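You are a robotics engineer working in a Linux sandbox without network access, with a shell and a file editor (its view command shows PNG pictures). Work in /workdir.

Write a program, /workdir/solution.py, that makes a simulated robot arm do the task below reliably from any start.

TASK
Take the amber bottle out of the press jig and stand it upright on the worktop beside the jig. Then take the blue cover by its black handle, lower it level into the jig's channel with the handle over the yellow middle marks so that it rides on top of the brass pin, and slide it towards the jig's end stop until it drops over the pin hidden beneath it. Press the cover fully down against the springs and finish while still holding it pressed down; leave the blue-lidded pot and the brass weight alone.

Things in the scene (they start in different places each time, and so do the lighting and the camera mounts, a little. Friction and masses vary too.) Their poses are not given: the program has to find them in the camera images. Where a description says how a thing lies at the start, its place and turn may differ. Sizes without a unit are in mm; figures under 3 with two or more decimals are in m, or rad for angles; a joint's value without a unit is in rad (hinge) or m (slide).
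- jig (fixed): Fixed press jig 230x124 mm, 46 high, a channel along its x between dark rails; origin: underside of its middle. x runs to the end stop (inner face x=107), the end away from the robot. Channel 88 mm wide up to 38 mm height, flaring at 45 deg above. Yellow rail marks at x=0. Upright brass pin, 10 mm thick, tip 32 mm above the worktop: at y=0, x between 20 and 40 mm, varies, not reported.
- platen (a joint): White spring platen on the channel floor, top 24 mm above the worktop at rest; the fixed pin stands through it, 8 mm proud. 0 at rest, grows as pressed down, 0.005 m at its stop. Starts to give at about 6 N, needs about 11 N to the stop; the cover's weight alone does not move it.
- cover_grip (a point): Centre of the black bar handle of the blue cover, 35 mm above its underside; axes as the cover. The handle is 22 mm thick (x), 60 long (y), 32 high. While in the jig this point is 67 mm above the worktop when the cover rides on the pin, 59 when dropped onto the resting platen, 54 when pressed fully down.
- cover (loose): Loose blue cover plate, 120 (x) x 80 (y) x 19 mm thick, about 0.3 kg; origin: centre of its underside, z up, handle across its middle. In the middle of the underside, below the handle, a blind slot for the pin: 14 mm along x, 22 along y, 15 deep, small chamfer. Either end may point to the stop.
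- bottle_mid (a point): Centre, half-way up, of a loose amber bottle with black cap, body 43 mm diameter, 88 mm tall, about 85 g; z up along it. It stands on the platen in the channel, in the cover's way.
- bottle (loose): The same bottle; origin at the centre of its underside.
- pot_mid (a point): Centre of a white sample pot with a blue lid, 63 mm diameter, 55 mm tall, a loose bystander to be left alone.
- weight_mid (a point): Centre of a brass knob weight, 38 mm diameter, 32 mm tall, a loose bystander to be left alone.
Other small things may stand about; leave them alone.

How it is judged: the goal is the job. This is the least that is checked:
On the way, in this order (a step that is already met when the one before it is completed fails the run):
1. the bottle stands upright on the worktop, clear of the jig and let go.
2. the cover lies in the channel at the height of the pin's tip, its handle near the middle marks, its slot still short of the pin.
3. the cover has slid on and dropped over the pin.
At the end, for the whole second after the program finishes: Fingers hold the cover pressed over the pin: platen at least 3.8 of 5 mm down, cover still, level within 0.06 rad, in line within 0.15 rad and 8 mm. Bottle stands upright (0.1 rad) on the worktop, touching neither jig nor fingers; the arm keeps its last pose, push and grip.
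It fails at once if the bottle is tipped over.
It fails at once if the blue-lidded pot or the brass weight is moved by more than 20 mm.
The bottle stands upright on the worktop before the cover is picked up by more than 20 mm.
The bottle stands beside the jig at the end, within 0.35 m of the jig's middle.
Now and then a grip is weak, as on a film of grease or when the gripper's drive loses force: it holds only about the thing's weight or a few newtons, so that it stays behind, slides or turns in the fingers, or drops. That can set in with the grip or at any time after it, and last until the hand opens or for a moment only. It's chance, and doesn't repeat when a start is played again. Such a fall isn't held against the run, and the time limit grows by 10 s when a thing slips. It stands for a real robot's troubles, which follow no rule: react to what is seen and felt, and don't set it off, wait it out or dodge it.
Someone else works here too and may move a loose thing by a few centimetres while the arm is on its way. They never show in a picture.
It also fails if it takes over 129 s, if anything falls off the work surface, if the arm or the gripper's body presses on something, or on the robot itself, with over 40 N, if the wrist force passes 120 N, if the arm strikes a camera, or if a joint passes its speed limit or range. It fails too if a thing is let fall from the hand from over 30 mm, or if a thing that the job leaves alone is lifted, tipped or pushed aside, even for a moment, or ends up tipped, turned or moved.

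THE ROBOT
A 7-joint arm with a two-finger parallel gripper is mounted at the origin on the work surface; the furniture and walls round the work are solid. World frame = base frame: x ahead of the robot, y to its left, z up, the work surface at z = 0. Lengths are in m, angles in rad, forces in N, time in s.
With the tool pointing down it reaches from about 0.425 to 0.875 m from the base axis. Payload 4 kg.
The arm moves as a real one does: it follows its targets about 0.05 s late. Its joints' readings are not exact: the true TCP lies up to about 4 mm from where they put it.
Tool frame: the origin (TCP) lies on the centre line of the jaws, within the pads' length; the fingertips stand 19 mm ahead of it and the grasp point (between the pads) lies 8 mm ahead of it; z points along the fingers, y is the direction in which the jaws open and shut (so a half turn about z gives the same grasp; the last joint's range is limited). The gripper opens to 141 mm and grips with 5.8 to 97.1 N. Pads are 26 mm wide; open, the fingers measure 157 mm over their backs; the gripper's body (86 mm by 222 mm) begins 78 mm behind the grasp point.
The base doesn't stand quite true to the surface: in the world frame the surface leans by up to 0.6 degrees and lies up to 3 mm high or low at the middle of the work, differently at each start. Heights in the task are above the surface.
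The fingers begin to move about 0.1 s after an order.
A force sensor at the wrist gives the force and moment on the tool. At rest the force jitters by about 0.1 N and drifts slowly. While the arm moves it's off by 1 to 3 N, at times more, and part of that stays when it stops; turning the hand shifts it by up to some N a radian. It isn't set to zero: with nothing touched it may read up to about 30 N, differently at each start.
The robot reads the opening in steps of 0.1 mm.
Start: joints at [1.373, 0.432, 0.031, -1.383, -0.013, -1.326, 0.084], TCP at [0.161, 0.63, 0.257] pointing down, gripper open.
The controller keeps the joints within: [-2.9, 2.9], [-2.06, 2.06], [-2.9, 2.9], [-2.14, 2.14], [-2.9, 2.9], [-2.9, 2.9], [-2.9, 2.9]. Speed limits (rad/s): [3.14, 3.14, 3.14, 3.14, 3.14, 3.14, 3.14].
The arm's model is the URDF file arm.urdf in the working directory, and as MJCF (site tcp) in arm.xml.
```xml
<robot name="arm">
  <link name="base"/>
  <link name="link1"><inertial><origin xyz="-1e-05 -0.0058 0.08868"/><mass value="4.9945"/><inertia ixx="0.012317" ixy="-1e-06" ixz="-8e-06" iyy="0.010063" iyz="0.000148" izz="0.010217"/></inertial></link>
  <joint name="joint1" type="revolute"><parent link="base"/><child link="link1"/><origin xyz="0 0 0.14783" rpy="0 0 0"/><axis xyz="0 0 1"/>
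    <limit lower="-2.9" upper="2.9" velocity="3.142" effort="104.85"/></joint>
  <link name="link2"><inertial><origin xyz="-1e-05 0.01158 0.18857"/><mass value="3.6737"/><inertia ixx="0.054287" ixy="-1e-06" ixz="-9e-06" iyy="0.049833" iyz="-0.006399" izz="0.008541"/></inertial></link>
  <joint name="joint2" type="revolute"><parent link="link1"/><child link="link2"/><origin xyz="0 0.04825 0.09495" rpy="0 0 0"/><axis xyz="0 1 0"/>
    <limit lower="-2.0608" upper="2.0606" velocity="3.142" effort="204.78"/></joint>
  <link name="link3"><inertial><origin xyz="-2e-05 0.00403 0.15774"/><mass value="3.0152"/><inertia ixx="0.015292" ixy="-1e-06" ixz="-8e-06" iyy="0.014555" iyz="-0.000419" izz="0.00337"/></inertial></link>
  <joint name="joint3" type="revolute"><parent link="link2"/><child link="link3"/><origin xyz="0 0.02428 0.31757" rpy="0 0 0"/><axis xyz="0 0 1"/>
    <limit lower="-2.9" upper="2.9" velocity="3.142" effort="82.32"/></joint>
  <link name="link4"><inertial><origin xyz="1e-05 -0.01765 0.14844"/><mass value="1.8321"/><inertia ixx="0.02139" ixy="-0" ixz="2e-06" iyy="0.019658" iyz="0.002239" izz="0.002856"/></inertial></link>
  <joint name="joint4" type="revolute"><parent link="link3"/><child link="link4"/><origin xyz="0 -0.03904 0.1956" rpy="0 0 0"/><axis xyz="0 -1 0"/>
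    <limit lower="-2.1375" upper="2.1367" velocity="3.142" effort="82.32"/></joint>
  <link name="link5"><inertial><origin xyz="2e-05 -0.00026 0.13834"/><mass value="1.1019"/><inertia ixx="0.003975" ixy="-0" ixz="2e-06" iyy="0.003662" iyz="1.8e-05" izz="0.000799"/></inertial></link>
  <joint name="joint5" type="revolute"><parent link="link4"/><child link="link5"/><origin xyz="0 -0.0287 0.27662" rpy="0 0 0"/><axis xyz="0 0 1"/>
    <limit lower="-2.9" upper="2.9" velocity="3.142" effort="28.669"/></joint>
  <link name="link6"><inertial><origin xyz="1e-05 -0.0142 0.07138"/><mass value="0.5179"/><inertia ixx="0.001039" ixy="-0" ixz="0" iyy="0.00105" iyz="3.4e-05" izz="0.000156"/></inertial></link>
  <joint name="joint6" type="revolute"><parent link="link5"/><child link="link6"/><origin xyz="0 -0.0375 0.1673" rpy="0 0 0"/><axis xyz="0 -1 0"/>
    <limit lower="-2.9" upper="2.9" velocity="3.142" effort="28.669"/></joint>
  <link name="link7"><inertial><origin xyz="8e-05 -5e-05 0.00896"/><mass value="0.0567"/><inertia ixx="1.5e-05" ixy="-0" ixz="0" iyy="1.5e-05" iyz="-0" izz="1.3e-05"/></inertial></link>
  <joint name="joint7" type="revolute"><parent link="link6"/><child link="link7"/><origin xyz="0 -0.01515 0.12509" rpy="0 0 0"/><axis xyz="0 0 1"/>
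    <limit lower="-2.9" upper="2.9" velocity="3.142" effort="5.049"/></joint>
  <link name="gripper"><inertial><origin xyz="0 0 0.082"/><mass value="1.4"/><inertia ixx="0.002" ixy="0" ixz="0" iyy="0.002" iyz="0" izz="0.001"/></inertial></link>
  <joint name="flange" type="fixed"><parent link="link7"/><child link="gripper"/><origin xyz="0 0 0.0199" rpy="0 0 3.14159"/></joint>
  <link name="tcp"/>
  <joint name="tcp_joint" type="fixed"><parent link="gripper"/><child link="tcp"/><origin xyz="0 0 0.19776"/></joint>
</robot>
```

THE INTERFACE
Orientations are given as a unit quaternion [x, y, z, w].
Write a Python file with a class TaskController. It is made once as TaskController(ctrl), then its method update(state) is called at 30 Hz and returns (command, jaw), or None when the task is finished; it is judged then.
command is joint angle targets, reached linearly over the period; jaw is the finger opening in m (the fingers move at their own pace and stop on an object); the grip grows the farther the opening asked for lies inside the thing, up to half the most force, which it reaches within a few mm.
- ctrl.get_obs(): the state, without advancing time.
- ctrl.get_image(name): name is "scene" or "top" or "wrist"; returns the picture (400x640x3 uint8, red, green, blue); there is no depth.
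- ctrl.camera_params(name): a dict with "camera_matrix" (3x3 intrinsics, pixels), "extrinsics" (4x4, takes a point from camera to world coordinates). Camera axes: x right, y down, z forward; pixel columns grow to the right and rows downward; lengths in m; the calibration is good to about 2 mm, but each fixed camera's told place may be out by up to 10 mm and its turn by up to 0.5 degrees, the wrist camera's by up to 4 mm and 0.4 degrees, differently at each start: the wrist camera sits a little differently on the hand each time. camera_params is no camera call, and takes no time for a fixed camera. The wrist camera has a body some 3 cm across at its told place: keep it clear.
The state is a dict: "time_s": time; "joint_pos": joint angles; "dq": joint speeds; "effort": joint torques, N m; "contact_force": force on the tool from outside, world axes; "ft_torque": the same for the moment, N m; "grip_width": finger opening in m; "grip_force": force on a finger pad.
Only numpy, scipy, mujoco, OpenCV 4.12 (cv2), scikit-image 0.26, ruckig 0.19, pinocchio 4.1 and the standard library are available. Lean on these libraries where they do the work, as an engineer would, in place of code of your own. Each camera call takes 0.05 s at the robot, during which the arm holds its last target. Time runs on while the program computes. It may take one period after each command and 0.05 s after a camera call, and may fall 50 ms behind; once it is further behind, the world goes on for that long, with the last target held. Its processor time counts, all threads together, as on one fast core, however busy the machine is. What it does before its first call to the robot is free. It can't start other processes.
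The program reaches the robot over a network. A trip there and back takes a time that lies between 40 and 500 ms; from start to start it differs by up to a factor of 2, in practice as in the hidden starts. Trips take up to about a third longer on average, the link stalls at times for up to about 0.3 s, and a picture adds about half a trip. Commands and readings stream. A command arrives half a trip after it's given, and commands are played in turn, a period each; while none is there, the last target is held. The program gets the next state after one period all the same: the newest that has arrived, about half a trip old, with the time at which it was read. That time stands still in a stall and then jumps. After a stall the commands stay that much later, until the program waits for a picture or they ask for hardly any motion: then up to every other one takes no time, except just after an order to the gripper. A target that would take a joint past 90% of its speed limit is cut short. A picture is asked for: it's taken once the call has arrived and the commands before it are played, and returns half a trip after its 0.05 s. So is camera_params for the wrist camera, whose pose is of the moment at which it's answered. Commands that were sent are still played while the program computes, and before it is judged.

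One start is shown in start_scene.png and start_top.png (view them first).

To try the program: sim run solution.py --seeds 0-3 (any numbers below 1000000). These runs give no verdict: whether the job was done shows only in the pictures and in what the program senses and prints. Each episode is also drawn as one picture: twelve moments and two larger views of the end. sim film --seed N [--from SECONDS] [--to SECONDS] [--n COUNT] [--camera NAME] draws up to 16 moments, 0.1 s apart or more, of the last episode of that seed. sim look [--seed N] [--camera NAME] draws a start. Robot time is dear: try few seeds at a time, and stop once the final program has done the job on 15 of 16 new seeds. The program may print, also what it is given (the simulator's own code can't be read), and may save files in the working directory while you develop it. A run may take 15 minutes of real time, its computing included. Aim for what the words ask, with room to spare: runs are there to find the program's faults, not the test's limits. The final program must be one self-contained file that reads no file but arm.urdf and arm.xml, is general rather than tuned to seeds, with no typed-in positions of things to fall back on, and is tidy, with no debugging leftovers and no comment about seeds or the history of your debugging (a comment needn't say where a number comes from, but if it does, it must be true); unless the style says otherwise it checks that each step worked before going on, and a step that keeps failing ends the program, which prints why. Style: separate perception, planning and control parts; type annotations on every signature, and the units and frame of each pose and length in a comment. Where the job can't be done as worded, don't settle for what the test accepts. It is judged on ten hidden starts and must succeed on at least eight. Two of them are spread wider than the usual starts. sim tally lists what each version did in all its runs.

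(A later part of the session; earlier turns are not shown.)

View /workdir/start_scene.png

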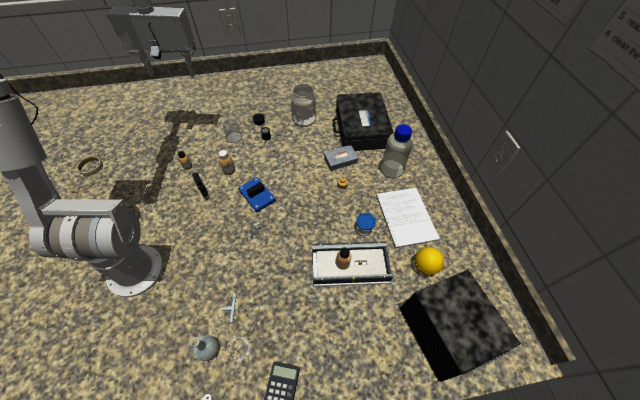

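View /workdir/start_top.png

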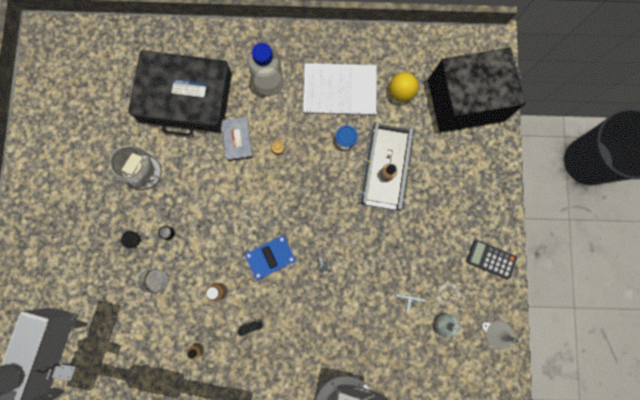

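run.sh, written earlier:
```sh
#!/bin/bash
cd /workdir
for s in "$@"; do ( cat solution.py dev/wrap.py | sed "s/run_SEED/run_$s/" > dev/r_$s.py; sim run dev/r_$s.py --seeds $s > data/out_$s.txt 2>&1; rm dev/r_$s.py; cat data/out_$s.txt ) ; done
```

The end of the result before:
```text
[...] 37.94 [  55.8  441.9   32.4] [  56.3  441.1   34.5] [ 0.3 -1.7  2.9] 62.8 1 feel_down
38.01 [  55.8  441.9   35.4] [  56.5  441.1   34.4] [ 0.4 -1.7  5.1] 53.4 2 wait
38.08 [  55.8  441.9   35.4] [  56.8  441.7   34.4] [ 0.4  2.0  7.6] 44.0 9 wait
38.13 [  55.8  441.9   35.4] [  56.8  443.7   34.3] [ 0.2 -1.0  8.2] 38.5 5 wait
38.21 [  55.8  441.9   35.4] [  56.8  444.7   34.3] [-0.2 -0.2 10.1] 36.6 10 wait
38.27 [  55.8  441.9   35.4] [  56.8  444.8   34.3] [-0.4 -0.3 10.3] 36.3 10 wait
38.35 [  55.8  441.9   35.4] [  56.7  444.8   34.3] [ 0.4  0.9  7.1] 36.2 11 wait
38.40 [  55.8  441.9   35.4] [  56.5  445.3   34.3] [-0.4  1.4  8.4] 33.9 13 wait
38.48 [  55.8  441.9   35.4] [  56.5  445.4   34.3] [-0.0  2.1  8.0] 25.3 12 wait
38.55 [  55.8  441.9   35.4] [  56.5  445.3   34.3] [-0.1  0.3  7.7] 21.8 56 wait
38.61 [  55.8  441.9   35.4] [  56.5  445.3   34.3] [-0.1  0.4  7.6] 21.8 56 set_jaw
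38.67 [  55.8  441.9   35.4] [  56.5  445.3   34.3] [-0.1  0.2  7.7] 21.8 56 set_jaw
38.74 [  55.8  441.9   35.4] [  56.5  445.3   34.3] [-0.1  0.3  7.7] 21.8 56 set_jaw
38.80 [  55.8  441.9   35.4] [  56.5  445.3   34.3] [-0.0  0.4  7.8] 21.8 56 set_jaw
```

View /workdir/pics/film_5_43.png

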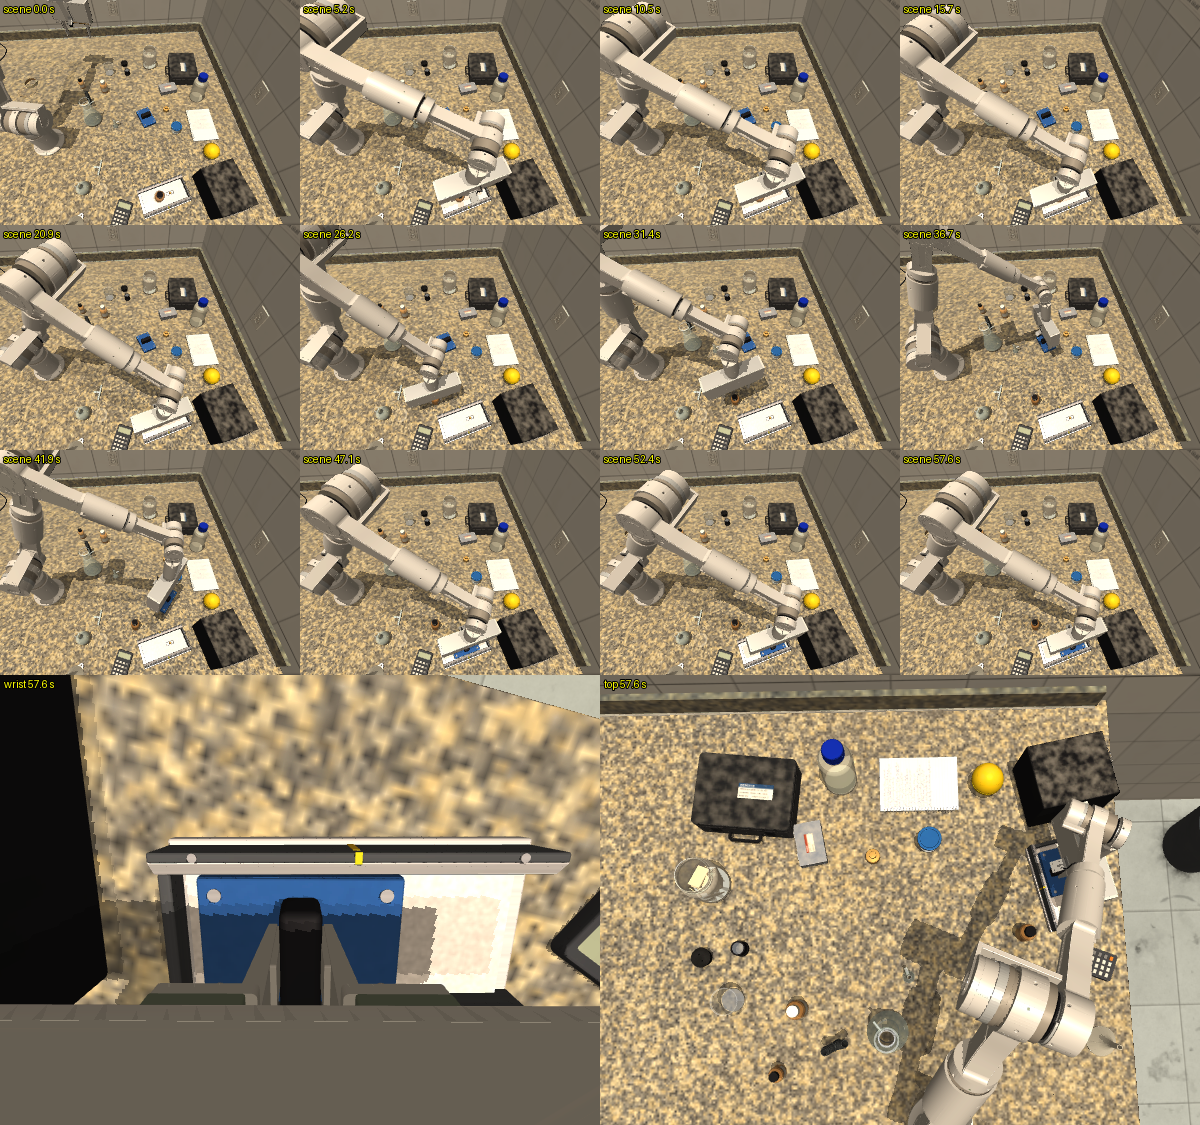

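```bash
cd /workdir; cat > dev/ed.py <<'E'
s=open('solution.py').read()
def rep(a,b):
    global s
    assert s.count(a)==1,a
    s=s.replace(a,b);open('solution.py','w').write(s)
def span(a,b,new):
    global s
    i=s.index(a);j=s.index(b,i);s=s[:i]+new+s[j:];open('solution.py','w').write(s)
E
PYTHONPATH=dev python3 - <<'E'
from ed import *
rep("RAIL_EDGE_Y = 0.052 ","RAIL_EDGE_Y = 0.0523 ")
rep("plate = box(COVER_HALF, 0.0, COVER_THICKNESS)","plate = box(COVER_HALF - 0.0005, 0.0, COVER_THICKNESS)  # its outline shows a little small")
rep("hover = COVER_GRIP + 0.007","hover = COVER_GRIP + 0.009")
span("        arm.tare()\n        arm.jaw = HANDLE_WIDTH + 0.014","    def set_cover_down",'''        yield from arm.set_jaw(HANDLE_WIDTH + 0.004)
        arm.tare()
        expected = self.cover[2, 3] + COVER_GRIP
        if not (yield from arm.feel_down(expected, 0.01, TOUCH_FORCE)):
            raise StepFailed("the fingertips did not meet the cover")
        if not leaning:
            self.correct_heights(arm.hand[2] - expected)
        arm.aim(at_height(arm.hand, arm.hand[2] + 0.001))
        yield from self.grip(HANDLE_WIDTH)

    def correct_heights(self, error: float) -> None:
        """Allow for things being felt that much higher, m, than the wrist camera saw them."""
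        self.arm.camera[2, 3] -= error
        self.jig.pose[2, 3] += error
        self.cover[2, 3] += error

''')
rep("overrun = 0.007 if self.hand[2] > expected + 0.003 else 0.002","overrun = 0.007 if self.hand[2] > expected + 0.004 else 0.002")
rep("COVER_GRIP + 0.009):","COVER_GRIP + 0.004):")
rep("abs(arm.hand[2] - expected) > 0.007","abs(arm.hand[2] - expected) > 0.005")
E
time dev/run.sh 17 36 16 20 14 | grep -v "measure_jig\|measure_pin\|^1 run"
```

```text
seed 17: ran (71.08 s, 0.6 s of it while the program computed)
  peaks (forces smoothed over 0.04 s; joint_speed as a share of its limit): {'wrist_N': 22.52, 'joint_speed': 0.6}
  printed:
           11.0 measure_bottle find_bottle sup 0.92 z 27.8 tool [  1.3  -0.3 127.2] tilt [0. 0.]
           11.9 measure_bottle find_bottle sup 0.94 z 27.8 tool [  1.    0.2 127.3] tilt [0. 0.]
           14.7 measure_bottle bottle_between_fingers sup 0.60 z 27.9 tool [ 0.2 -0.3 36. ] tilt [0. 0.]
     17.1 s: the grip was weak, gripping again
           19.8 measure_bottle bottle_between_fingers sup 0.60 z 61.7 tool [ 0.1  0.1 36. ] tilt [0. 0.]
           26.1 feel True dz -1.1 [0.2 0.  3.7] delay 0.53
           28.9 measure_bottle find_bottle sup 1.00 z 3.8 tool [ -0.2   0.6 155.1] tilt [0. 0.]
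     28.9 s: the bottle stands beside the jig
           32.3 measure_cover find_cover sup 0.94 z 6.4 tool [  6.4  -8.2 142.4] tilt [0. 0.]
           34.7 measure_cover find_cover sup 0.94 z 6.7 tool [ 0.4 -0.3 89.2] tilt [0. 0.]
           36.6 measure_cover find_cover_in_hand sup 0.76 z 6.3 tool [ 0.4 -0.4 47.1] tilt [0.001 0.008]
           40.0 feel True dz -1.3 [-0.3  0.2  3.2] delay 0.53
     42.2 s: fitting the cover failed: the cover slipped as it was lifted
           43.6 measure_cover find_cover sup 0.95 z 4.8 tool [  0.3   4.1 142.7] tilt [0. 0.]
           45.4 measure_cover find_cover sup 0.94 z 5.3 tool [ 0.5 -0.1 89.5] tilt [0. 0.]
           47.2 measure_cover find_cover_in_hand sup 0.76 z 4.9 tool [ 0.5 -0.4 46.7] tilt [0.001 0.009]
           50.1 feel True dz 0.2 [-0.5  0.2  3.4] delay 0.53
           57.9 measure_cover find_cover_in_hand sup 0.93 z 60.7 tool [ 0.1 -0.  37.9] tilt [-0.009  0.009]
           61.5 feel True dz -0.6 [-0.6  0.2  4.7] delay 0.53
     62.0 s: the cover rides on the pin
           66.1 feel True dz 0.2 [-0.6 -0.2  4.1] delay 0.53
     66.1 s: the cover has dropped over the pin
           68.2 feel True dz -0.1 [-1.3  0.8 18.2] delay 0.53
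     69.5 s: holding the cover 13.1 mm below the pin's tip with 18 N
seed 17 drawn, picture: /workdir/pics/film_8_17.png
seed 36: ran (50.65 s, 0.49 s of it while the program computed)
  peaks (forces smoothed over 0.04 s; joint_speed as a share of its limit): {'wrist_N': 24.83, 'joint_speed': 0.6}
  printed:
           9.8 measure_bottle find_bottle sup 0.86 z 26.0 tool [ -0.8   0.9 129. ] tilt [0. 0.]
           10.9 measure_bottle find_bottle sup 0.86 z 26.0 tool [  0.    1.  128.6] tilt [0. 0.]
           13.7 measure_bottle bottle_between_fingers sup 0.55 z 26.0 tool [ 0.2 -0.6 36. ] tilt [0. 0.]
           16.7 measure_bottle bottle_between_fingers sup 0.55 z 60.1 tool [ 0.1  0.6 36. ] tilt [0. 0.]
           21.5 feel True dz 0.4 [0.1 0.3 3.2] delay 0.41
           24.1 measure_bottle find_bottle sup 1.00 z 2.0 tool [ -0.1  -0.  155. ] tilt [0. 0.]
     24.1 s: the bottle stands beside the jig
           27.5 measure_cover find_cover sup 0.97 z 1.1 tool [  9.4  -1.2 145.8] tilt [0. 0.]
           29.0 measure_cover find_cover sup 0.94 z 1.6 tool [ 0.1  0.2 89.1] tilt [0. 0.]
           30.7 measure_cover find_cover_in_hand sup 0.76 z 1.1 tool [-0.1  0.3 46.9] tilt [ 0.001 -0.004]
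           32.5 feel True dz 3.1 [-0.3  0.2  3.6] delay 0.42
           39.2 measure_cover find_cover_in_hand sup 0.93 z 62.9 tool [-0.1  0.2 38. ] tilt [ 0.002 -0.006]
           41.9 feel True dz -0.4 [-0.5  0.2  4. ] delay 0.42
     42.3 s: the cover rides on the pin
           46.6 feel True dz 0.0 [-0.2  0.2  4.6] delay 0.42
     46.6 s: the cover has dropped over the pin
           48.0 feel True dz -0.0 [-3.4  1.1 18.2] delay 0.42
     49.1 s: holding the cover 13.0 mm below the pin's tip with 22 N
seed 36 drawn, picture: /workdir/pics/film_9_36.png
seed 16: ran (97.21 s, 0.73 s of it while the program computed)
  peaks (forces smoothed over 0.04 s; joint_speed as a share of its limit): {'wrist_N': 27.03, 'joint_speed': 0.62}; upsets: ['cover was moved 20 mm at 3.1 s']
  printed:
           10.8 measure_bottle find_bottle sup 0.92 z 31.9 tool [ -1.6   0.6 123.1] tilt [0. 0.]
           12.4 measure_bottle find_bottle sup 0.89 z 31.9 tool [ -0.1  -0.3 123. ] tilt [0. 0.]
           15.2 measure_bottle bottle_between_fingers sup 0.50 z 32.0 tool [ 1.2 -0.1 36. ] tilt [0. 0.]
           18.3 measure_bottle bottle_between_fingers sup 0.50 z 65.9 tool [ 1.2  0.1 36. ] tilt [0. 0.]
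           24.4 feel True dz 1.2 [-0.1 -0.   3.3] delay 0.53
           27.1 measure_bottle find_bottle sup 1.00 z 7.9 tool [ -0.4   0.4 154.9] tilt [0. 0.]
     27.1 s: the bottle stands beside the jig
           30.8 measure_cover find_cover sup 0.99 z 5.6 tool [ 22.6 -11.8 147.7] tilt [0. 0.]
           32.4 measure_cover find_cover sup 0.89 z 6.8 tool [  0.8  -0.1 145.8] tilt [0. 0.]
           34.0 measure_cover find_cover sup 0.94 z 6.5 tool [-0.1  0.1 90.4] tilt [0. 0.]
           36.0 measure_cover find_cover_in_hand sup 0.77 z 6.2 tool [ 0.2 -0.3 47.7] tilt [-0.002 -0.004]
           39.5 feel True dz -1.8 [0.  0.5 3.4] delay 0.53
           45.8 measure_cover find_cover_in_hand sup 0.81 z 63.5 tool [-4.4  0.  38.6] tilt [-0.018  0.   ]
           49.2 feel True dz -0.4 [0.  5.9 4.1] delay 0.53
     49.8 s: the cover rides on the pin
           54.7 feel True dz 0.2 [-1.1  6.4  4.7] delay 0.53
     54.7 s: the cover has dropped over the pin
           57.2 feel True dz -0.0 [-3.   8.8 18.4] delay 0.53
           59.9 feel True dz -0.0 [-3.1  8.5 18.5] delay 0.53
           62.6 feel True dz -0.0 [-3.1  8.5 18.8] delay 0.53
           65.3 feel True dz -0.0 [-2.9  8.4 18. ] delay 0.53
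     66.5 s: fitting the cover failed: the cover does not stay down on the platen's stop
           69.9 measure_cover find_cover sup 0.66 z 29.1 tool [  0.6 -30.1 122.6] tilt [0. 0.]
           69.9 measure_cover find_cover sup 0.81 z 27.6 tool [  1.7 -29.8 124.1] tilt [0.011 0.155]
           69.9 measure_cover find_cover sup 0.83 z 27.7 tool [  1.7 -29.9 124. ] tilt [0.008 0.154]
           69.9 measure_cover find_cover sup 0.81 z 27.6 tool [  1.7 -29.9 124.1] tilt [0.008 0.153]
           69.9 measure_cover find_cover sup 0.81 z 27.5 tool [  1.7 -29.9 124.2] tilt [0.011 0.152]
           69.9 measure_cover find_cover sup 0.81 z 27.8 tool [  1.8 -29.9 123.9] tilt [0.011 0.157]
           71.6 measure_cover find_cover sup 0.69 z 29.0 tool [ -2.2  -0.6 121.6] tilt [0. 0.]
           71.6 measure_cover find_cover sup 0.84 z 27.6 tool [ -0.9  -1.  123. ] tilt [-0.023  0.154]
           71.6 measure_cover find_cover sup 0.84 z 27.6 tool [ -0.9  -1.  123. ] tilt [-0.021  0.154]
           71.6 measure_cover find_cover sup 0.85 z 27.4 tool [ -1.   -1.  123.2] tilt [-0.022  0.152]
           71.6 measure_cover find_cover sup 0.84 z 27.4 tool [ -1.   -1.1 123.3] tilt [-0.024  0.15 ]
           71.6 measure_cover find_cover sup 0.83 z 27.4 tool [ -1.   -1.  123.3] tilt [-0.022  0.151]
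           73.3 measure_cover find_cover sup 0.69 z 29.0 tool [ 6.6 -0.4 88.7] tilt [0. 0.]
           73.3 measure_cover find_cover sup 0.80 z 27.4 tool [ 7.4 -0.5 90.2] tilt [-0.003  0.128]
           73.3 measure_cover find_cover sup 0.81 z 27.4 tool [ 7.4 -0.6 90.2] tilt [-0.005  0.128]
           73.3 measure_cover find_cover sup 0.80 z 27.4 tool [ 7.4 -0.5 90.2] tilt [-0.004  0.126]
           73.3 measure_cover find_cover sup 0.80 z 27.4 tool [ 7.4 -0.5 90.2] tilt [-0.002  0.126]
           73.3 measure_cover find_cover sup 0.79 z 27.5 tool [ 7.4 -0.5 90.1] tilt [-0.001  0.128]
           78.5 feel True dz 1.3 [-0.2 -0.   3. ] delay 0.53
           83.6 measure_cover find_cover_in_hand sup 0.91 z 63.4 tool [ 4.7 -0.  38.6] tilt [-0.017  0.003]
           87.2 feel True dz -0.5 [-0.2  0.6  4.3] delay 0.53
     87.8 s: the cover rides on the pin
           92.4 feel True dz 0.1 [-0.2  2.8  4.5] delay 0.53
     92.4 s: the cover has dropped over the pin
           94.3 feel True dz 0.0 [-2.5  4.3 18.4] delay 0.53
     95.6 s: holding the cover 13.0 mm below the pin's tip with 20 N
seed 16 drawn, picture: /workdir/pics/film_10_16.png
seed 20: ran (65.48 s, 0.36 s of it while the program computed)
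  peaks (forces smoothed over 0.04 s; joint_speed as a share of its limit): {'wrist_N': 21.04, 'joint_speed': 0.6}; upsets: ['cover was moved 26 mm at 2.7 s']
  printed:
           10.1 measure_bottle find_bottle sup 0.97 z 30.9 tool [ -4.8   3.  124.1] tilt [0. 0.]
           12.0 measure_bottle find_bottle sup 1.00 z 30.9 tool [ -2.4   0.1 124.1] tilt [0. 0.]
           14.5 measure_bottle bottle_between_fingers sup 0.57 z 30.9 tool [ 1.3  0.3 36. ] tilt [0. 0.]
           17.4 measure_bottle bottle_between_fingers sup 0.57 z 64.7 tool [ 1.3  0.5 36. ] tilt [0. 0.]
           22.8 feel True dz -1.8 [0.1 0.  3.3] delay 0.40
           25.3 measure_bottle find_bottle sup 1.00 z 6.9 tool [  0.1  -0.  154.9] tilt [0. 0.]
     25.3 s: the bottle stands beside the jig
           28.1 measure_cover find_cover sup 0.55 z -3.8 tool [-31.6 -23.8 155.6] tilt [0. 0.]
           30.1 measure_cover find_cover sup 0.73 z 1.2 tool [  1.4  -2.4 150.7] tilt [0. 0.]
           31.6 measure_cover find_cover sup 0.67 z 1.3 tool [-0.8  0.1 89.8] tilt [0. 0.]
           33.2 measure_cover find_cover_in_hand sup 0.72 z -7.4 tool [ 7.1  0.1 55.5] tilt [-0.007 -0.371]
     33.2 s: fitting the cover failed: the handle is not between the fingers
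           35.2 measure_cover find_cover sup 0.73 z 1.0 tool [ -0.   -0.2 150.9] tilt [0. 0.]
           37.0 measure_cover find_cover sup 0.68 z 1.4 tool [-0.8  0.1 89.6] tilt [0. 0.]
           38.7 measure_cover find_cover_in_hand sup 0.72 z -7.8 tool [ 6.9  0.2 55.7] tilt [-0.002 -0.365]
     38.7 s: fitting the cover failed: the handle is not between the fingers
           40.9 measure_cover find_cover sup 0.73 z 1.1 tool [ -0.1  -0.1 150.7] tilt [0. 0.]
           42.9 measure_cover find_cover sup 0.69 z 1.4 tool [-0.7  0.1 89.7] tilt [0. 0.]
           44.6 measure_cover find_cover_in_hand sup 0.50 z 3.8 tool [ 4.   2.1 44.2] tilt [-0.259 -0.194]
           47.0 feel True dz -0.4 [-0.4  0.2  3.8] delay 0.40
           54.1 measure_cover find_cover_in_hand sup 0.96 z 64.4 tool [ 3.1  0.3 38. ] tilt [ 0.002 -0.004]
           56.9 feel True dz -0.8 [-0.4  0.1  4.1] delay 0.40
     57.3 s: the cover rides on the pin
           61.1 feel True dz 0.5 [-0.5 -0.4  4.3] delay 0.40
     61.1 s: the cover has dropped over the pin
           62.8 feel True dz 0.0 [-2.7  0.1 18.3] delay 0.40
     63.9 s: holding the cover 13.0 mm below the pin's tip with 19 N
seed 20 drawn, picture: /workdir/pics/film_11_20.png
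seed 14: ran (51.46 s, 0.36 s of it while the program computed)
  peaks (forces smoothed over 0.04 s; joint_speed as a share of its limit): {'wrist_N': 19.83, 'joint_speed': 0.6}
  printed:
           9.9 measure_bottle find_bottle sup 0.83 z 27.9 tool [ 10.8  33.2 127.1] tilt [0. 0.]
           12.6 measure_bottle find_bottle sup 0.94 z 27.9 tool [ -1.7   1.5 127.3] tilt [0. 0.]
           15.1 measure_bottle bottle_between_fingers sup 0.50 z 27.9 tool [ 0.9  0.3 36. ] tilt [0. 0.]
           18.0 measure_bottle bottle_between_fingers sup 0.50 z 61.7 tool [ 0.7  0.7 36. ] tilt [0. 0.]
           23.1 feel True dz 0.7 [-0.1  0.5  3.6] delay 0.39
           25.4 measure_bottle find_bottle sup 1.00 z 3.9 tool [ -0.8  -0.1 154.9] tilt [0. 0.]
     25.4 s: the bottle stands beside the jig
           28.4 measure_cover find_cover sup 0.95 z 2.8 tool [  2.7   4.1 146.2] tilt [0. 0.]
           30.1 measure_cover find_cover sup 0.94 z 2.1 tool [-0.5 -0.7 90.6] tilt [0. 0.]
           31.7 measure_cover find_cover_in_hand sup 0.78 z 2.0 tool [-0.1  0.3 47.6] tilt [ 0.001 -0.012]
           34.1 feel True dz -0.4 [-0.5  0.1  3.9] delay 0.39
           40.1 measure_cover find_cover_in_hand sup 0.94 z 60.4 tool [-0.5  0.3 38.9] tilt [-0.002 -0.002]
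           42.6 feel True dz 0.7 [-0.7  0.2  4.5] delay 0.39
     43.0 s: the cover rides on the pin
           47.2 feel True dz 0.3 [-0.9 -0.2  4.4] delay 0.39
     47.2 s: the cover has dropped over the pin
           48.8 feel True dz -0.0 [-2.  -0.  18.2] delay 0.39
     49.9 s: holding the cover 13.0 mm below the pin's tip with 18 N
seed 14 drawn, picture: /workdir/pics/film_12_14.png

real	10m10.349s
user	0m0.223s
sys	0m0.102s
```

```bash
cd /workdir; cat > dev/crop.py <<'E'
import pickle,sys,numpy as np,cv2
I=[]
for a in sys.argv[1:]:
    s,t=a.split(':');d=pickle.load(open(f'data/run_{s}.pkl','rb'));p=min(d['pics'],key=lambda p:abs(p[2]['time_s']-float(t)))
    I.append(cv2.putText(cv2.resize((255*(p[1][110:310,170:470,::-1]/255.)**.7).astype('u1'),None,fx=3,fy=3,interpolation=cv2.INTER_CUBIC),a,(5,25),0,1,(0,0,255),2))
if len(I)%2:I.append(I[0]*0)
cv2.imwrite('m.png',np.vstack([np.hstack(I[i:i+2]) for i in range(0,len(I),2)]))
E
python3 dev/crop.py 16:45.8 16:71.6 20:30.1 20:33.2 20:54.1 16:83.6; python3 dev/show.py 16 39 58 12
```

View /workdir/m.png

```text
39.17 [ -4.2 171.8  35.6] [ -4.2 171.7  37.8] [-0.0  0.1  0.2] 25.9 0 feel_down
39.58 [ -4.2 171.8  37.9] [ -4.2 171.8  36.9] [-0.2  0.6  6.6] 25.9 3 wait
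39.90 [ -4.2 171.8  37.9] [ -4.2 171.8  36.8] [-1.3  0.2 14.9] 25.9 8 wait
40.38 [ -4.2 171.8  37.9] [ -4.1 171.6  36.9] [ 0.1  0.3  6.7] 21.8 51 set_jaw
40.77 [ -4.2 171.8  60.4] [ -4.1 171.6  36.9] [ 0.1  0.3  6.6] 21.8 51 move
41.18 [ -4.2 171.8 136.8] [ -8.9 169.8  55.9] [ 0.6  0.3 -5.9] 21.8 50 move
41.58 [ -4.2 171.8 145.0] [ -5.4 171.1 133.2] [-0.3  0.6 -1.5] 21.8 50 wait
41.98 [ -1.9 159.4 145.0] [ -4.8 171.8 144.1] [ 0.2  0.2 -2.9] 21.8 50 move
42.38 [   4.9   92.5  145.0] [ -2.5 164.4 145.5] [ 0.3  0.3 -2.6] 21.8 50 move
42.76 [   2.4   19.5  145.0] [   6.5  103.3  147.0] [ 0.3  1.7 -2.3] 21.8 50 move
43.16 [  0.0  -0.0 145.0] [   4.5   21.4  147.2] [ 0.9 -0.3 -1.2] 21.8 50 move
43.58 [  0.0  -0.0 145.0] [   0.9    0.6  146.1] [ 0.6  0.5 -2.9] 21.8 50 settle
43.98 [  0.0  -0.0 143.7] [  0.0  -0.1 145.1] [ 0.6  0.7 -3.1] 21.8 50 move
44.38 [   0.0    0.0  112.2] [  0.2  -0.2 144.6] [ 0.5  0.5 -3.2] 21.8 50 move
44.77 [  0.0   0.0  96.0] [ -0.1   0.3 113.4] [ 0.9  0.1 -3.0] 21.8 50 settle
45.18 [  0.0   0.0  96.0] [  0.0   0.1  95.9] [ 0.5  0.6 -2.9] 21.8 50 settle
46.11 [ 0.0 -4.5 93.8] [  0.1   0.0  95.9] [-0.0  0.0  0.1] 21.8 50 feel_down
46.52 [ 0.0 -4.5 88.4] [ 0.2 -4.0 94.3] [-0.1  0.4  0.6] 21.8 50 feel_down
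46.89 [ 0.0 -4.5 83.1] [-0.1 -6.0 88.8] [-0.2  0.3  0.6] 21.8 50 feel_down
47.31 [ 0.0 -4.5 77.8] [-0.0 -4.7 83.2] [ 0.1  0.0 -0.2] 21.8 50 feel_down
47.71 [ 0.0 -4.5 73.4] [-0.0 -4.5 77.9] [ 0.0 -0.1 -0.1] 21.8 50 feel_down
48.12 [ 0.0 -4.5 71.9] [ 0.1 -2.3 73.3] [-0.0  0.3  0.0] 21.8 50 feel_down
48.51 [ 0.0 -4.5 70.3] [ 0.1 -3.5 71.9] [-0.1  0.2  0.3] 21.8 50 feel_down
48.92 [ 0.0 -4.5 68.8] [ 0.1 -3.6 70.4] [-0.3  4.7  0.9] 21.8 50 feel_down
49.32 [ 0.0 -4.5 69.6] [ 0.2 -3.6 69.6] [-0.8  5.9  6.7] 21.8 50 wait
49.71 [ 0.0 -4.5 69.6] [ 0.2 -3.6 69.4] [-1.8  6.2 11.4] 21.8 51 wait
50.11 [ 1.2 -4.5 69.6] [ 0.2 -3.6 69.4] [-1.9  6.2 11.5] 21.8 51 move
50.52 [ 7.1 -4.5 69.6] [ 0.2 -3.6 69.5] [-1.5  5.9  9.2] 21.8 50 move
50.92 [16.6 -4.5 69.6] [ 4.7 -3.6 69.5] [-3.6  5.6 11.6] 21.8 51 move
51.32 [25.8 -4.5 69.6] [14.1 -3.6 69.5] [-4.0  6.0 12.1] 21.8 51 move
51.72 [30.8 -4.5 69.6] [23.2 -3.6 69.5] [-3.5  5.6 12.2] 21.8 51 move
52.12 [31.5 -4.5 69.6] [27.9 -3.6 68.8] [-2.1  5.5  7.3] 21.8 50 wait
52.52 [31.5 -4.5 69.6] [29.6 -3.6 68.7] [-0.7  5.3 -0.7] 21.8 50 wait
52.92 [31.5 -4.5 65.2] [29.7 -3.6 68.7] [-0.7  5.4 -0.8] 21.8 50 feel_down
53.31 [31.5 -4.5 63.7] [30.9 -3.6 65.8] [-0.8  5.8  0.7] 21.8 50 feel_down
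53.72 [31.5 -4.5 62.1] [31.7 -3.6 64.5] [-0.7  5.6  0.8] 21.8 50 feel_down
54.12 [31.5 -4.5 60.6] [32.5 -3.6 63.4] [-1.0  5.9  0.9] 21.8 50 feel_down
54.52 [31.5 -4.5 59.1] [32.9 -3.6 62.0] [-0.5  5.8  1.6] 21.8 50 feel_down
54.90 [31.5 -4.5 59.9] [33.3 -3.6 61.3] [-1.7  6.5  6.1] 21.8 51 feel_down
55.32 [31.5 -4.5 58.3] [33.4 -3.6 61.0] [-1.0  6.5  4.5] 21.8 51 feel_down
55.70 [31.5 -4.5 56.8] [33.5 -3.6 60.8] [-1.6  6.9  6.7] 21.8 51 feel_down
56.11 [31.5 -4.5 55.3] [33.8 -3.6 59.5] [-1.9  7.2  7.9] 21.8 52 feel_down
56.51 [31.5 -4.5 53.8] [33.9 -3.6 58.2] [-1.8  7.3  9.4] 21.8 52 feel_down
56.92 [31.5 -4.5 52.2] [34.0 -3.5 56.8] [-1.7  7.4 10.7] 21.8 52 feel_down
57.31 [31.5 -4.5 56.6] [34.1 -3.6 56.6] [-4.5  8.6 20.7] 21.8 53 wait
57.72 [31.5 -4.5 56.6] [34.1 -3.5 57.2] [-0.3  7.6  9.5] 21.8 52 wait
```

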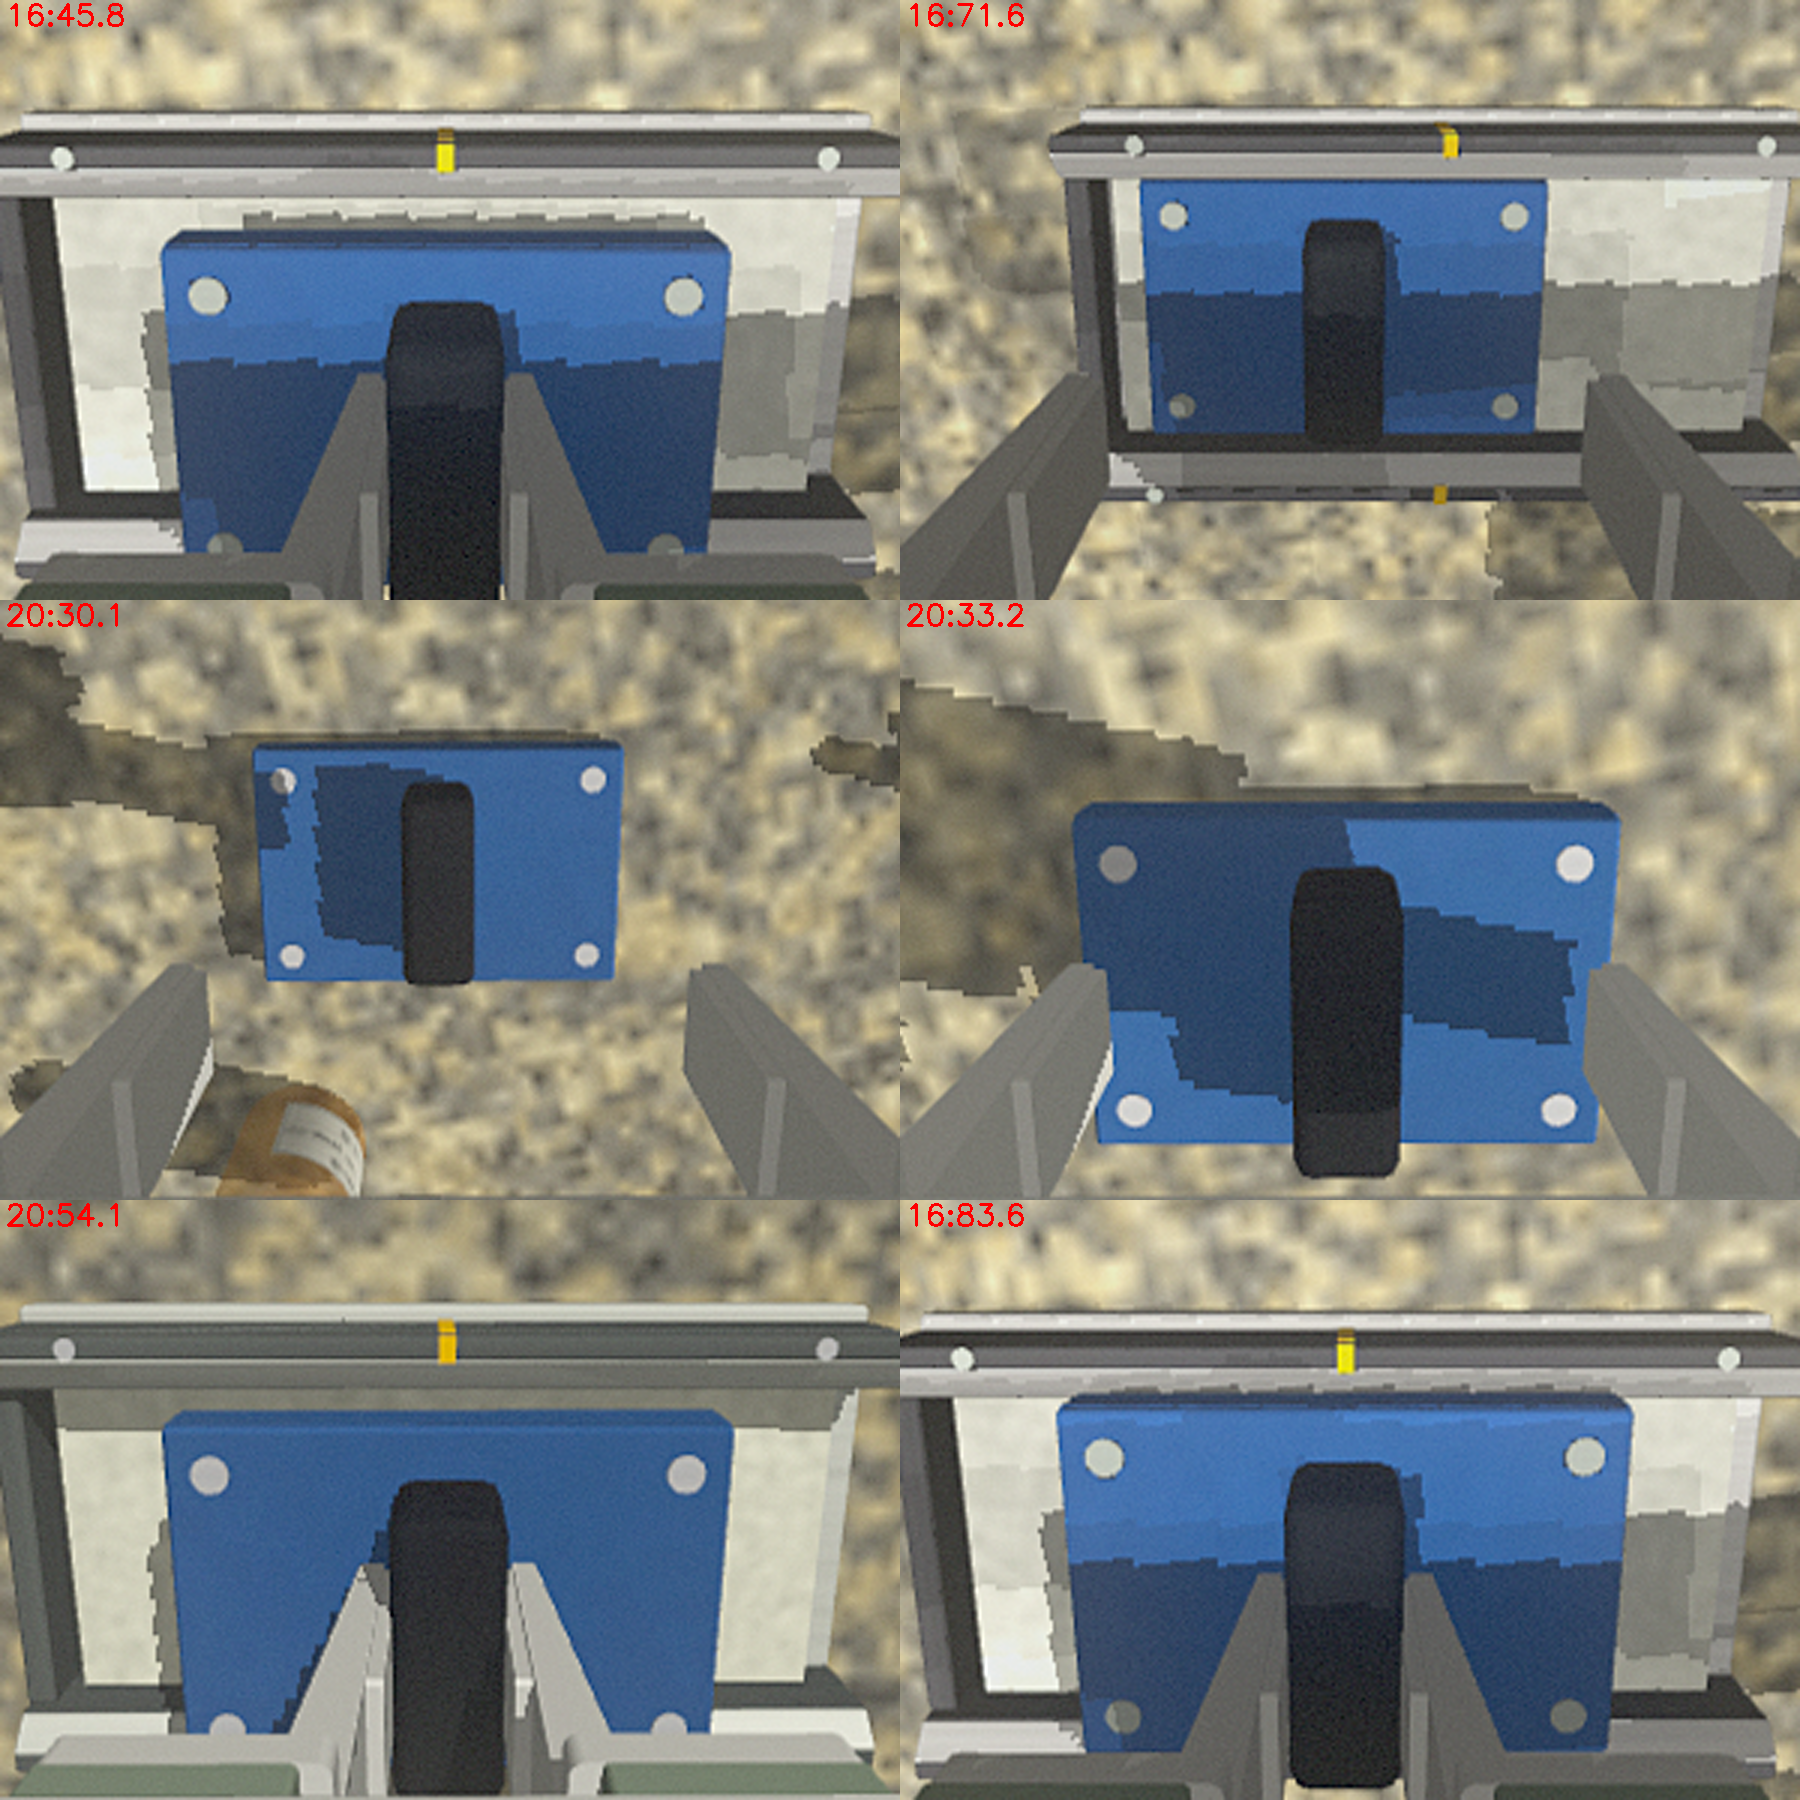

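```bash
cd /workdir; python3 dev/show.py 16 56.8 60.8 4; PYTHONPATH=dev python3 - <<'E'
from ed import *
rep("    return fit_edges(view, view.blue - view.red, rim, guess, spread, (14, 7, 3, 2), 3.0)","    return fit_edges(view, np.maximum(view.blueness, 0), rim, guess, spread, (14, 7, 3, 2), 0.02)")
rep("box(COVER_HALF - 0.0005, 0.0, COVER_THICKNESS)  # its outline shows a little small","box(COVER_HALF, 0.0, COVER_THICKNESS)")
E
cat > dev/c.py <<'E'
import sys;sys.path.insert(0,'.')
from solution import *
import pickle
np.set_printoptions(precision=3,suppress=True)
k=Kinematics()
for s in sys.argv[1:]:
    d=pickle.load(open(f'data/run_{s}.pkl','rb'));print(s)
    for n,im,st in d['pics']:
        if n!='wrist' or st['time_s']<27:continue
        T=k.forward(st['joint_pos']);v=View(im[:305],d['par']['wrist']['camera_matrix'],T@d['cam']);w=st['grip_width']
        if abs(w-.022)<.002: c,su=measure_cover(v,frame(*transform(T,[0,0,.038]),heading(T)+np.pi/2),(0.01, 0.01, 0.01, 0.1, 0.02, 0.1), False);m='hand'
        elif w>.1:
            r=spot_cover(v,d['jig'][2,3])
            if r is None: continue
            c,su=measure_cover(v,r,(.02,.02,.01,0,0,.2),T[2,3]>.07);m='free'
        else: continue
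        print('  %.1f'%st['time_s'],m,'%.2f'%su,(c[:3,3]*1e3).round(1),(local(T,c[:3,3])*1e3).round(1),c[2,:2],np.percentile(v.blueness[v.blueness>.08],[10,90]))
E
python3 dev/c.py 16 20 17 36 14 23 11
```

```text
56.92 [31.5 -4.5 52.2] [34.0 -3.5 56.8] [-1.7  7.4 10.7] 21.8 52 feel_down
57.04 [31.5 -4.5 51.7] [34.0 -3.6 56.6] [-2.5  8.0 13.9] 21.8 52 feel_down
57.18 [31.5 -4.5 51.2] [34.1 -3.6 56.6] [-3.7  8.3 17.6] 21.8 53 feel_down
57.31 [31.5 -4.5 56.6] [34.1 -3.6 56.6] [-4.5  8.6 20.7] 21.8 53 wait
57.44 [31.5 -4.5 56.6] [34.1 -3.6 56.5] [-5.4  8.9 24.0] 21.8 53 wait
57.57 [31.5 -4.5 56.6] [34.1 -3.6 56.5] [-6.3  9.1 27.0] 21.8 53 wait
57.72 [31.5 -4.5 56.6] [34.1 -3.5 57.2] [-0.3  7.6  9.5] 21.8 52 wait
57.85 [31.5 -4.5 56.6] [34.0 -3.5 57.2] [-0.5  7.2  8.6] 21.8 52 wait
57.98 [31.5 -4.5 56.6] [34.0 -3.6 57.2] [-0.6  7.3  8.6] 21.8 52 wait
58.12 [31.5 -4.5 56.6] [34.0 -3.6 57.2] [-0.5  7.1  8.5] 21.8 52 wait
58.25 [31.5 -4.5 56.6] [34.1 -3.5 57.2] [-0.6  7.1  8.7] 21.8 52 wait
58.36 [31.5 -4.5 56.6] [34.0 -3.6 57.2] [-0.5  7.3  8.5] 21.8 52 wait
58.52 [31.5 -4.5 56.4] [34.0 -3.6 57.2] [-0.4  7.2  8.6] 21.8 52 feel_down
58.65 [31.5 -4.5 55.8] [34.0 -3.6 57.2] [-0.5  7.2  8.7] 21.8 52 feel_down
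58.78 [31.5 -4.5 55.3] [34.0 -3.6 57.2] [-0.5  7.2  8.6] 21.8 52 feel_down
58.92 [31.5 -4.5 54.8] [34.0 -3.5 57.2] [-0.5  7.2  8.6] 21.8 52 feel_down
59.05 [31.5 -4.5 54.3] [34.0 -3.5 57.2] [-0.5  7.2  8.6] 21.8 52 feel_down
59.18 [31.5 -4.5 53.8] [34.1 -3.6 57.2] [-0.5  7.2  8.6] 21.8 52 feel_down
59.32 [31.5 -4.5 53.3] [34.0 -3.6 57.2] [-0.5  7.2  8.7] 21.8 52 feel_down
59.44 [31.5 -4.5 52.8] [34.0 -3.5 57.2] [-1.1  7.3  9.2] 21.8 52 feel_down
59.58 [31.5 -4.5 52.3] [34.0 -3.6 56.8] [-2.0  7.3 10.6] 21.8 52 feel_down
59.72 [31.5 -4.5 51.8] [34.1 -3.6 56.6] [-2.6  7.6 13.7] 21.8 52 feel_down
59.85 [31.5 -4.5 51.3] [34.1 -3.6 56.6] [-3.6  8.0 17.2] 21.8 52 feel_down
59.97 [31.5 -4.5 56.6] [34.1 -3.5 56.6] [-4.4  8.2 20.1] 21.8 53 wait
60.12 [31.5 -4.5 56.6] [34.1 -3.6 56.5] [-5.5  8.7 23.9] 21.8 53 wait
60.24 [31.5 -4.5 56.6] [34.1 -3.5 56.5] [-6.4  8.9 26.9] 21.8 53 wait
60.38 [31.5 -4.5 56.6] [34.1 -3.5 57.4] [-0.2  6.9 10.7] 21.8 52 wait
60.51 [31.5 -4.5 56.6] [34.1 -3.5 57.2] [-0.3  7.1  8.2] 21.8 52 wait
60.65 [31.5 -4.5 56.6] [34.1 -3.6 57.2] [-0.4  7.2  8.7] 21.8 52 wait
60.77 [31.5 -4.5 56.6] [34.1 -3.5 57.2] [-0.2  7.2  8.6] 21.8 52 wait
16
  30.8 free 1.00 [513.2  82.8   0.6] [ 22.  -12.  152.7] [0. 0.] [0.225 0.406]
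  32.4 free 0.95 [512.9  82.8   0.9] [ -0.6  -0.2 151.7] [0. 0.] [0.241 0.395]
  34.0 free 0.95 [513.2  82.9   1.5] [-1.4  0.  95.4] [0. 0.] [0.191 0.398]
  36.0 free 0.77 [513.4  82.9   2.6] [-1.1 -0.3 51.3] [0. 0.] [0.131 0.399]
  45.8 hand 0.94 [500.6 -87.9  61.6] [-0.7 -0.  40.5] [-0.002 -0.   ] [0.135 0.387]
  69.9 free 0.66 [530.9 -92.5  26.2] [ -0.2 -30.5 125.4] [0. 0.] [0.209 0.396]
  71.6 free 0.69 [530.7 -92.1  26.2] [ -2.8  -0.7 124.5] [0. 0.] [0.205 0.391]
  73.3 free 0.69 [530.7 -92.6  26.5] [ 5.9 -0.4 91.1] [0. 0.] [0.186 0.394]
  83.6 hand 1.00 [499.8 -96.5  61.5] [ 7.9 -0.1 40.5] [-0.004  0.001] [0.125 0.399]
20
  28.1 free 0.86 [390.2 277.9  -2.7] [-27.3 -24.8 154.6] [0. 0.] [0.232 0.381]
  30.1 free 0.95 [390.6 277.9  -2.2] [  3.1  -2.5 154.1] [0. 0.] [0.241 0.381]
  31.6 free 0.94 [390.8 277.8  -1.7] [ 1.8 -0.  92.8] [0. 0.] [0.234 0.39 ]
  33.2 free 0.77 [391.  277.6  -0.7] [ 2.1 -0.  48.8] [0. 0.] [0.248 0.389]
  35.2 free 0.95 [390.6 277.9  -2.5] [  1.4  -0.3 154.3] [0. 0.] [0.239 0.383]
  37.0 free 0.94 [390.9 277.7  -1.5] [ 1.7 -0.1 92.5] [0. 0.] [0.239 0.39 ]
  38.7 free 0.76 [391.1 277.6  -0.7] [ 2.1  0.1 48.6] [0. 0.] [0.247 0.39 ]
  40.4 free 0.95 [391.  277.9  -2. ] [  1.8  -0.2 153.8] [0. 0.] [0.239 0.382]
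  40.9 free 0.95 [390.7 277.8  -2.4] [  1.6  -0.3 154.2] [0. 0.] [0.241 0.383]
  42.9 free 0.94 [390.9 277.7  -1.8] [ 1.9 -0.  92.9] [0. 0.] [0.241 0.389]
  44.6 free 0.76 [391.1 277.6  -0.8] [ 2.2  0.1 48.8] [0. 0.] [0.248 0.389]
  54.1 hand 0.94 [ 613.9 -153.5   62.5] [ 2.   0.3 40. ] [-0.    -0.002] [0.184 0.387]
17
  32.3 free 0.98 [555.6 227.3   1.5] [  5.5  -8.3 147.3] [0. 0.] [0.329 0.425]
  34.0 free 0.96 [555.7 227.3   2.1] [-0.7 -0.2 93.8] [0. 0.] [0.327 0.418]
  34.7 free 0.94 [555.6 227.6   2. ] [-1.1 -0.3 93.8] [0. 0.] [0.326 0.419]
  36.6 free 0.77 [555.9 227.4   3. ] [-0.8 -0.5 50.3] [0. 0.] [0.333 0.415]
  43.6 free 0.99 [551.7 225.6   1.3] [ -0.8   4.1 146.1] [0. 0.] [0.324 0.425]
  45.4 free 0.96 [552.  225.5   2.1] [-1.  -0.1 92.6] [0. 0.] [0.327 0.418]
  47.2 free 0.78 [552.3 225.4   2.9] [-0.6 -0.4 48.8] [0. 0.] [0.331 0.416]
  57.9 hand 0.93 [ 567.6 -131.4   58.7] [-1.1 -0.1 40. ] [-0.001  0.014] [0.215 0.414]
36
  27.5 free 0.95 [604.8 188.9   0.5] [  8.5  -1.2 146.5] [0. 0.] [0.373 0.463]
  29.0 free 0.94 [604.7 188.7   1.3] [-1.3  0.2 89.4] [0. 0.] [0.358 0.455]
  30.7 free 0.75 [604.3 188.4   2.1] [-1.6  0.3 45.9] [0. 0.] [0.353 0.429]
  39.2 hand 0.93 [ 451.2 -114.2   60.9] [-1.3  0.1 40. ] [-0.002 -0.002] [0.355 0.425]
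14
  28.4 free 0.95 [575.5 190.2  -1.9] [  1.4   4.2 150.8] [0. 0.] [0.247 0.4  ]
  30.1 free 0.94 [575.2 190.4  -1.5] [-1.6 -0.7 94.1] [0. 0.] [0.225 0.395]
  31.7 free 0.76 [575.3 190.1  -0.4] [-1.4  0.3 50. ] [0. 0.] [0.166 0.388]
  40.1 hand 0.94 [660.5 -89.8  58.3] [-1.6  0.2 41. ] [ 0.003 -0.007] [0.181 0.354]
23
  34.7 free 1.00 [623.4 235.    4.1] [ 28.5 -17.  152.8] [0. 0.] [0.362 0.439]
  36.9 free 0.95 [622.9 234.7   4. ] [ -0.7  -1.8 152.5] [0. 0.] [0.362 0.44 ]
  38.7 free 0.94 [623.1 235.    4.7] [ 0.1 -0.2 90.1] [0. 0.] [0.364 0.435]
  40.7 free 0.76 [623.2 235.1   5.5] [ 0.1 -0.2 44.4] [0. 0.] [0.342 0.417]
  49.2 hand 0.96 [ 621.9 -125.6   69.7] [ 0.1 -0.3 38. ] [ 0.002 -0.007] [0.359 0.416]
11
  28.3 free 0.97 [397.5 155.2  -7.4] [ 11.5  -1.7 152.3] [0. 0.] [0.39  0.448]
  30.1 free 0.95 [397.1 155.9  -6.7] [-0.1 -0.7 89.7] [0. 0.] [0.39  0.444]
  31.9 free 0.75 [396.9 156.3  -6.2] [-0.5 -1.1 44.5] [0. 0.] [0.385 0.443]
  38.9 hand 0.94 [ 485.9 -103.8   53. ] [-2.2 -0.4 42.9] [-0.003  0.002] [0.392 0.447]
```

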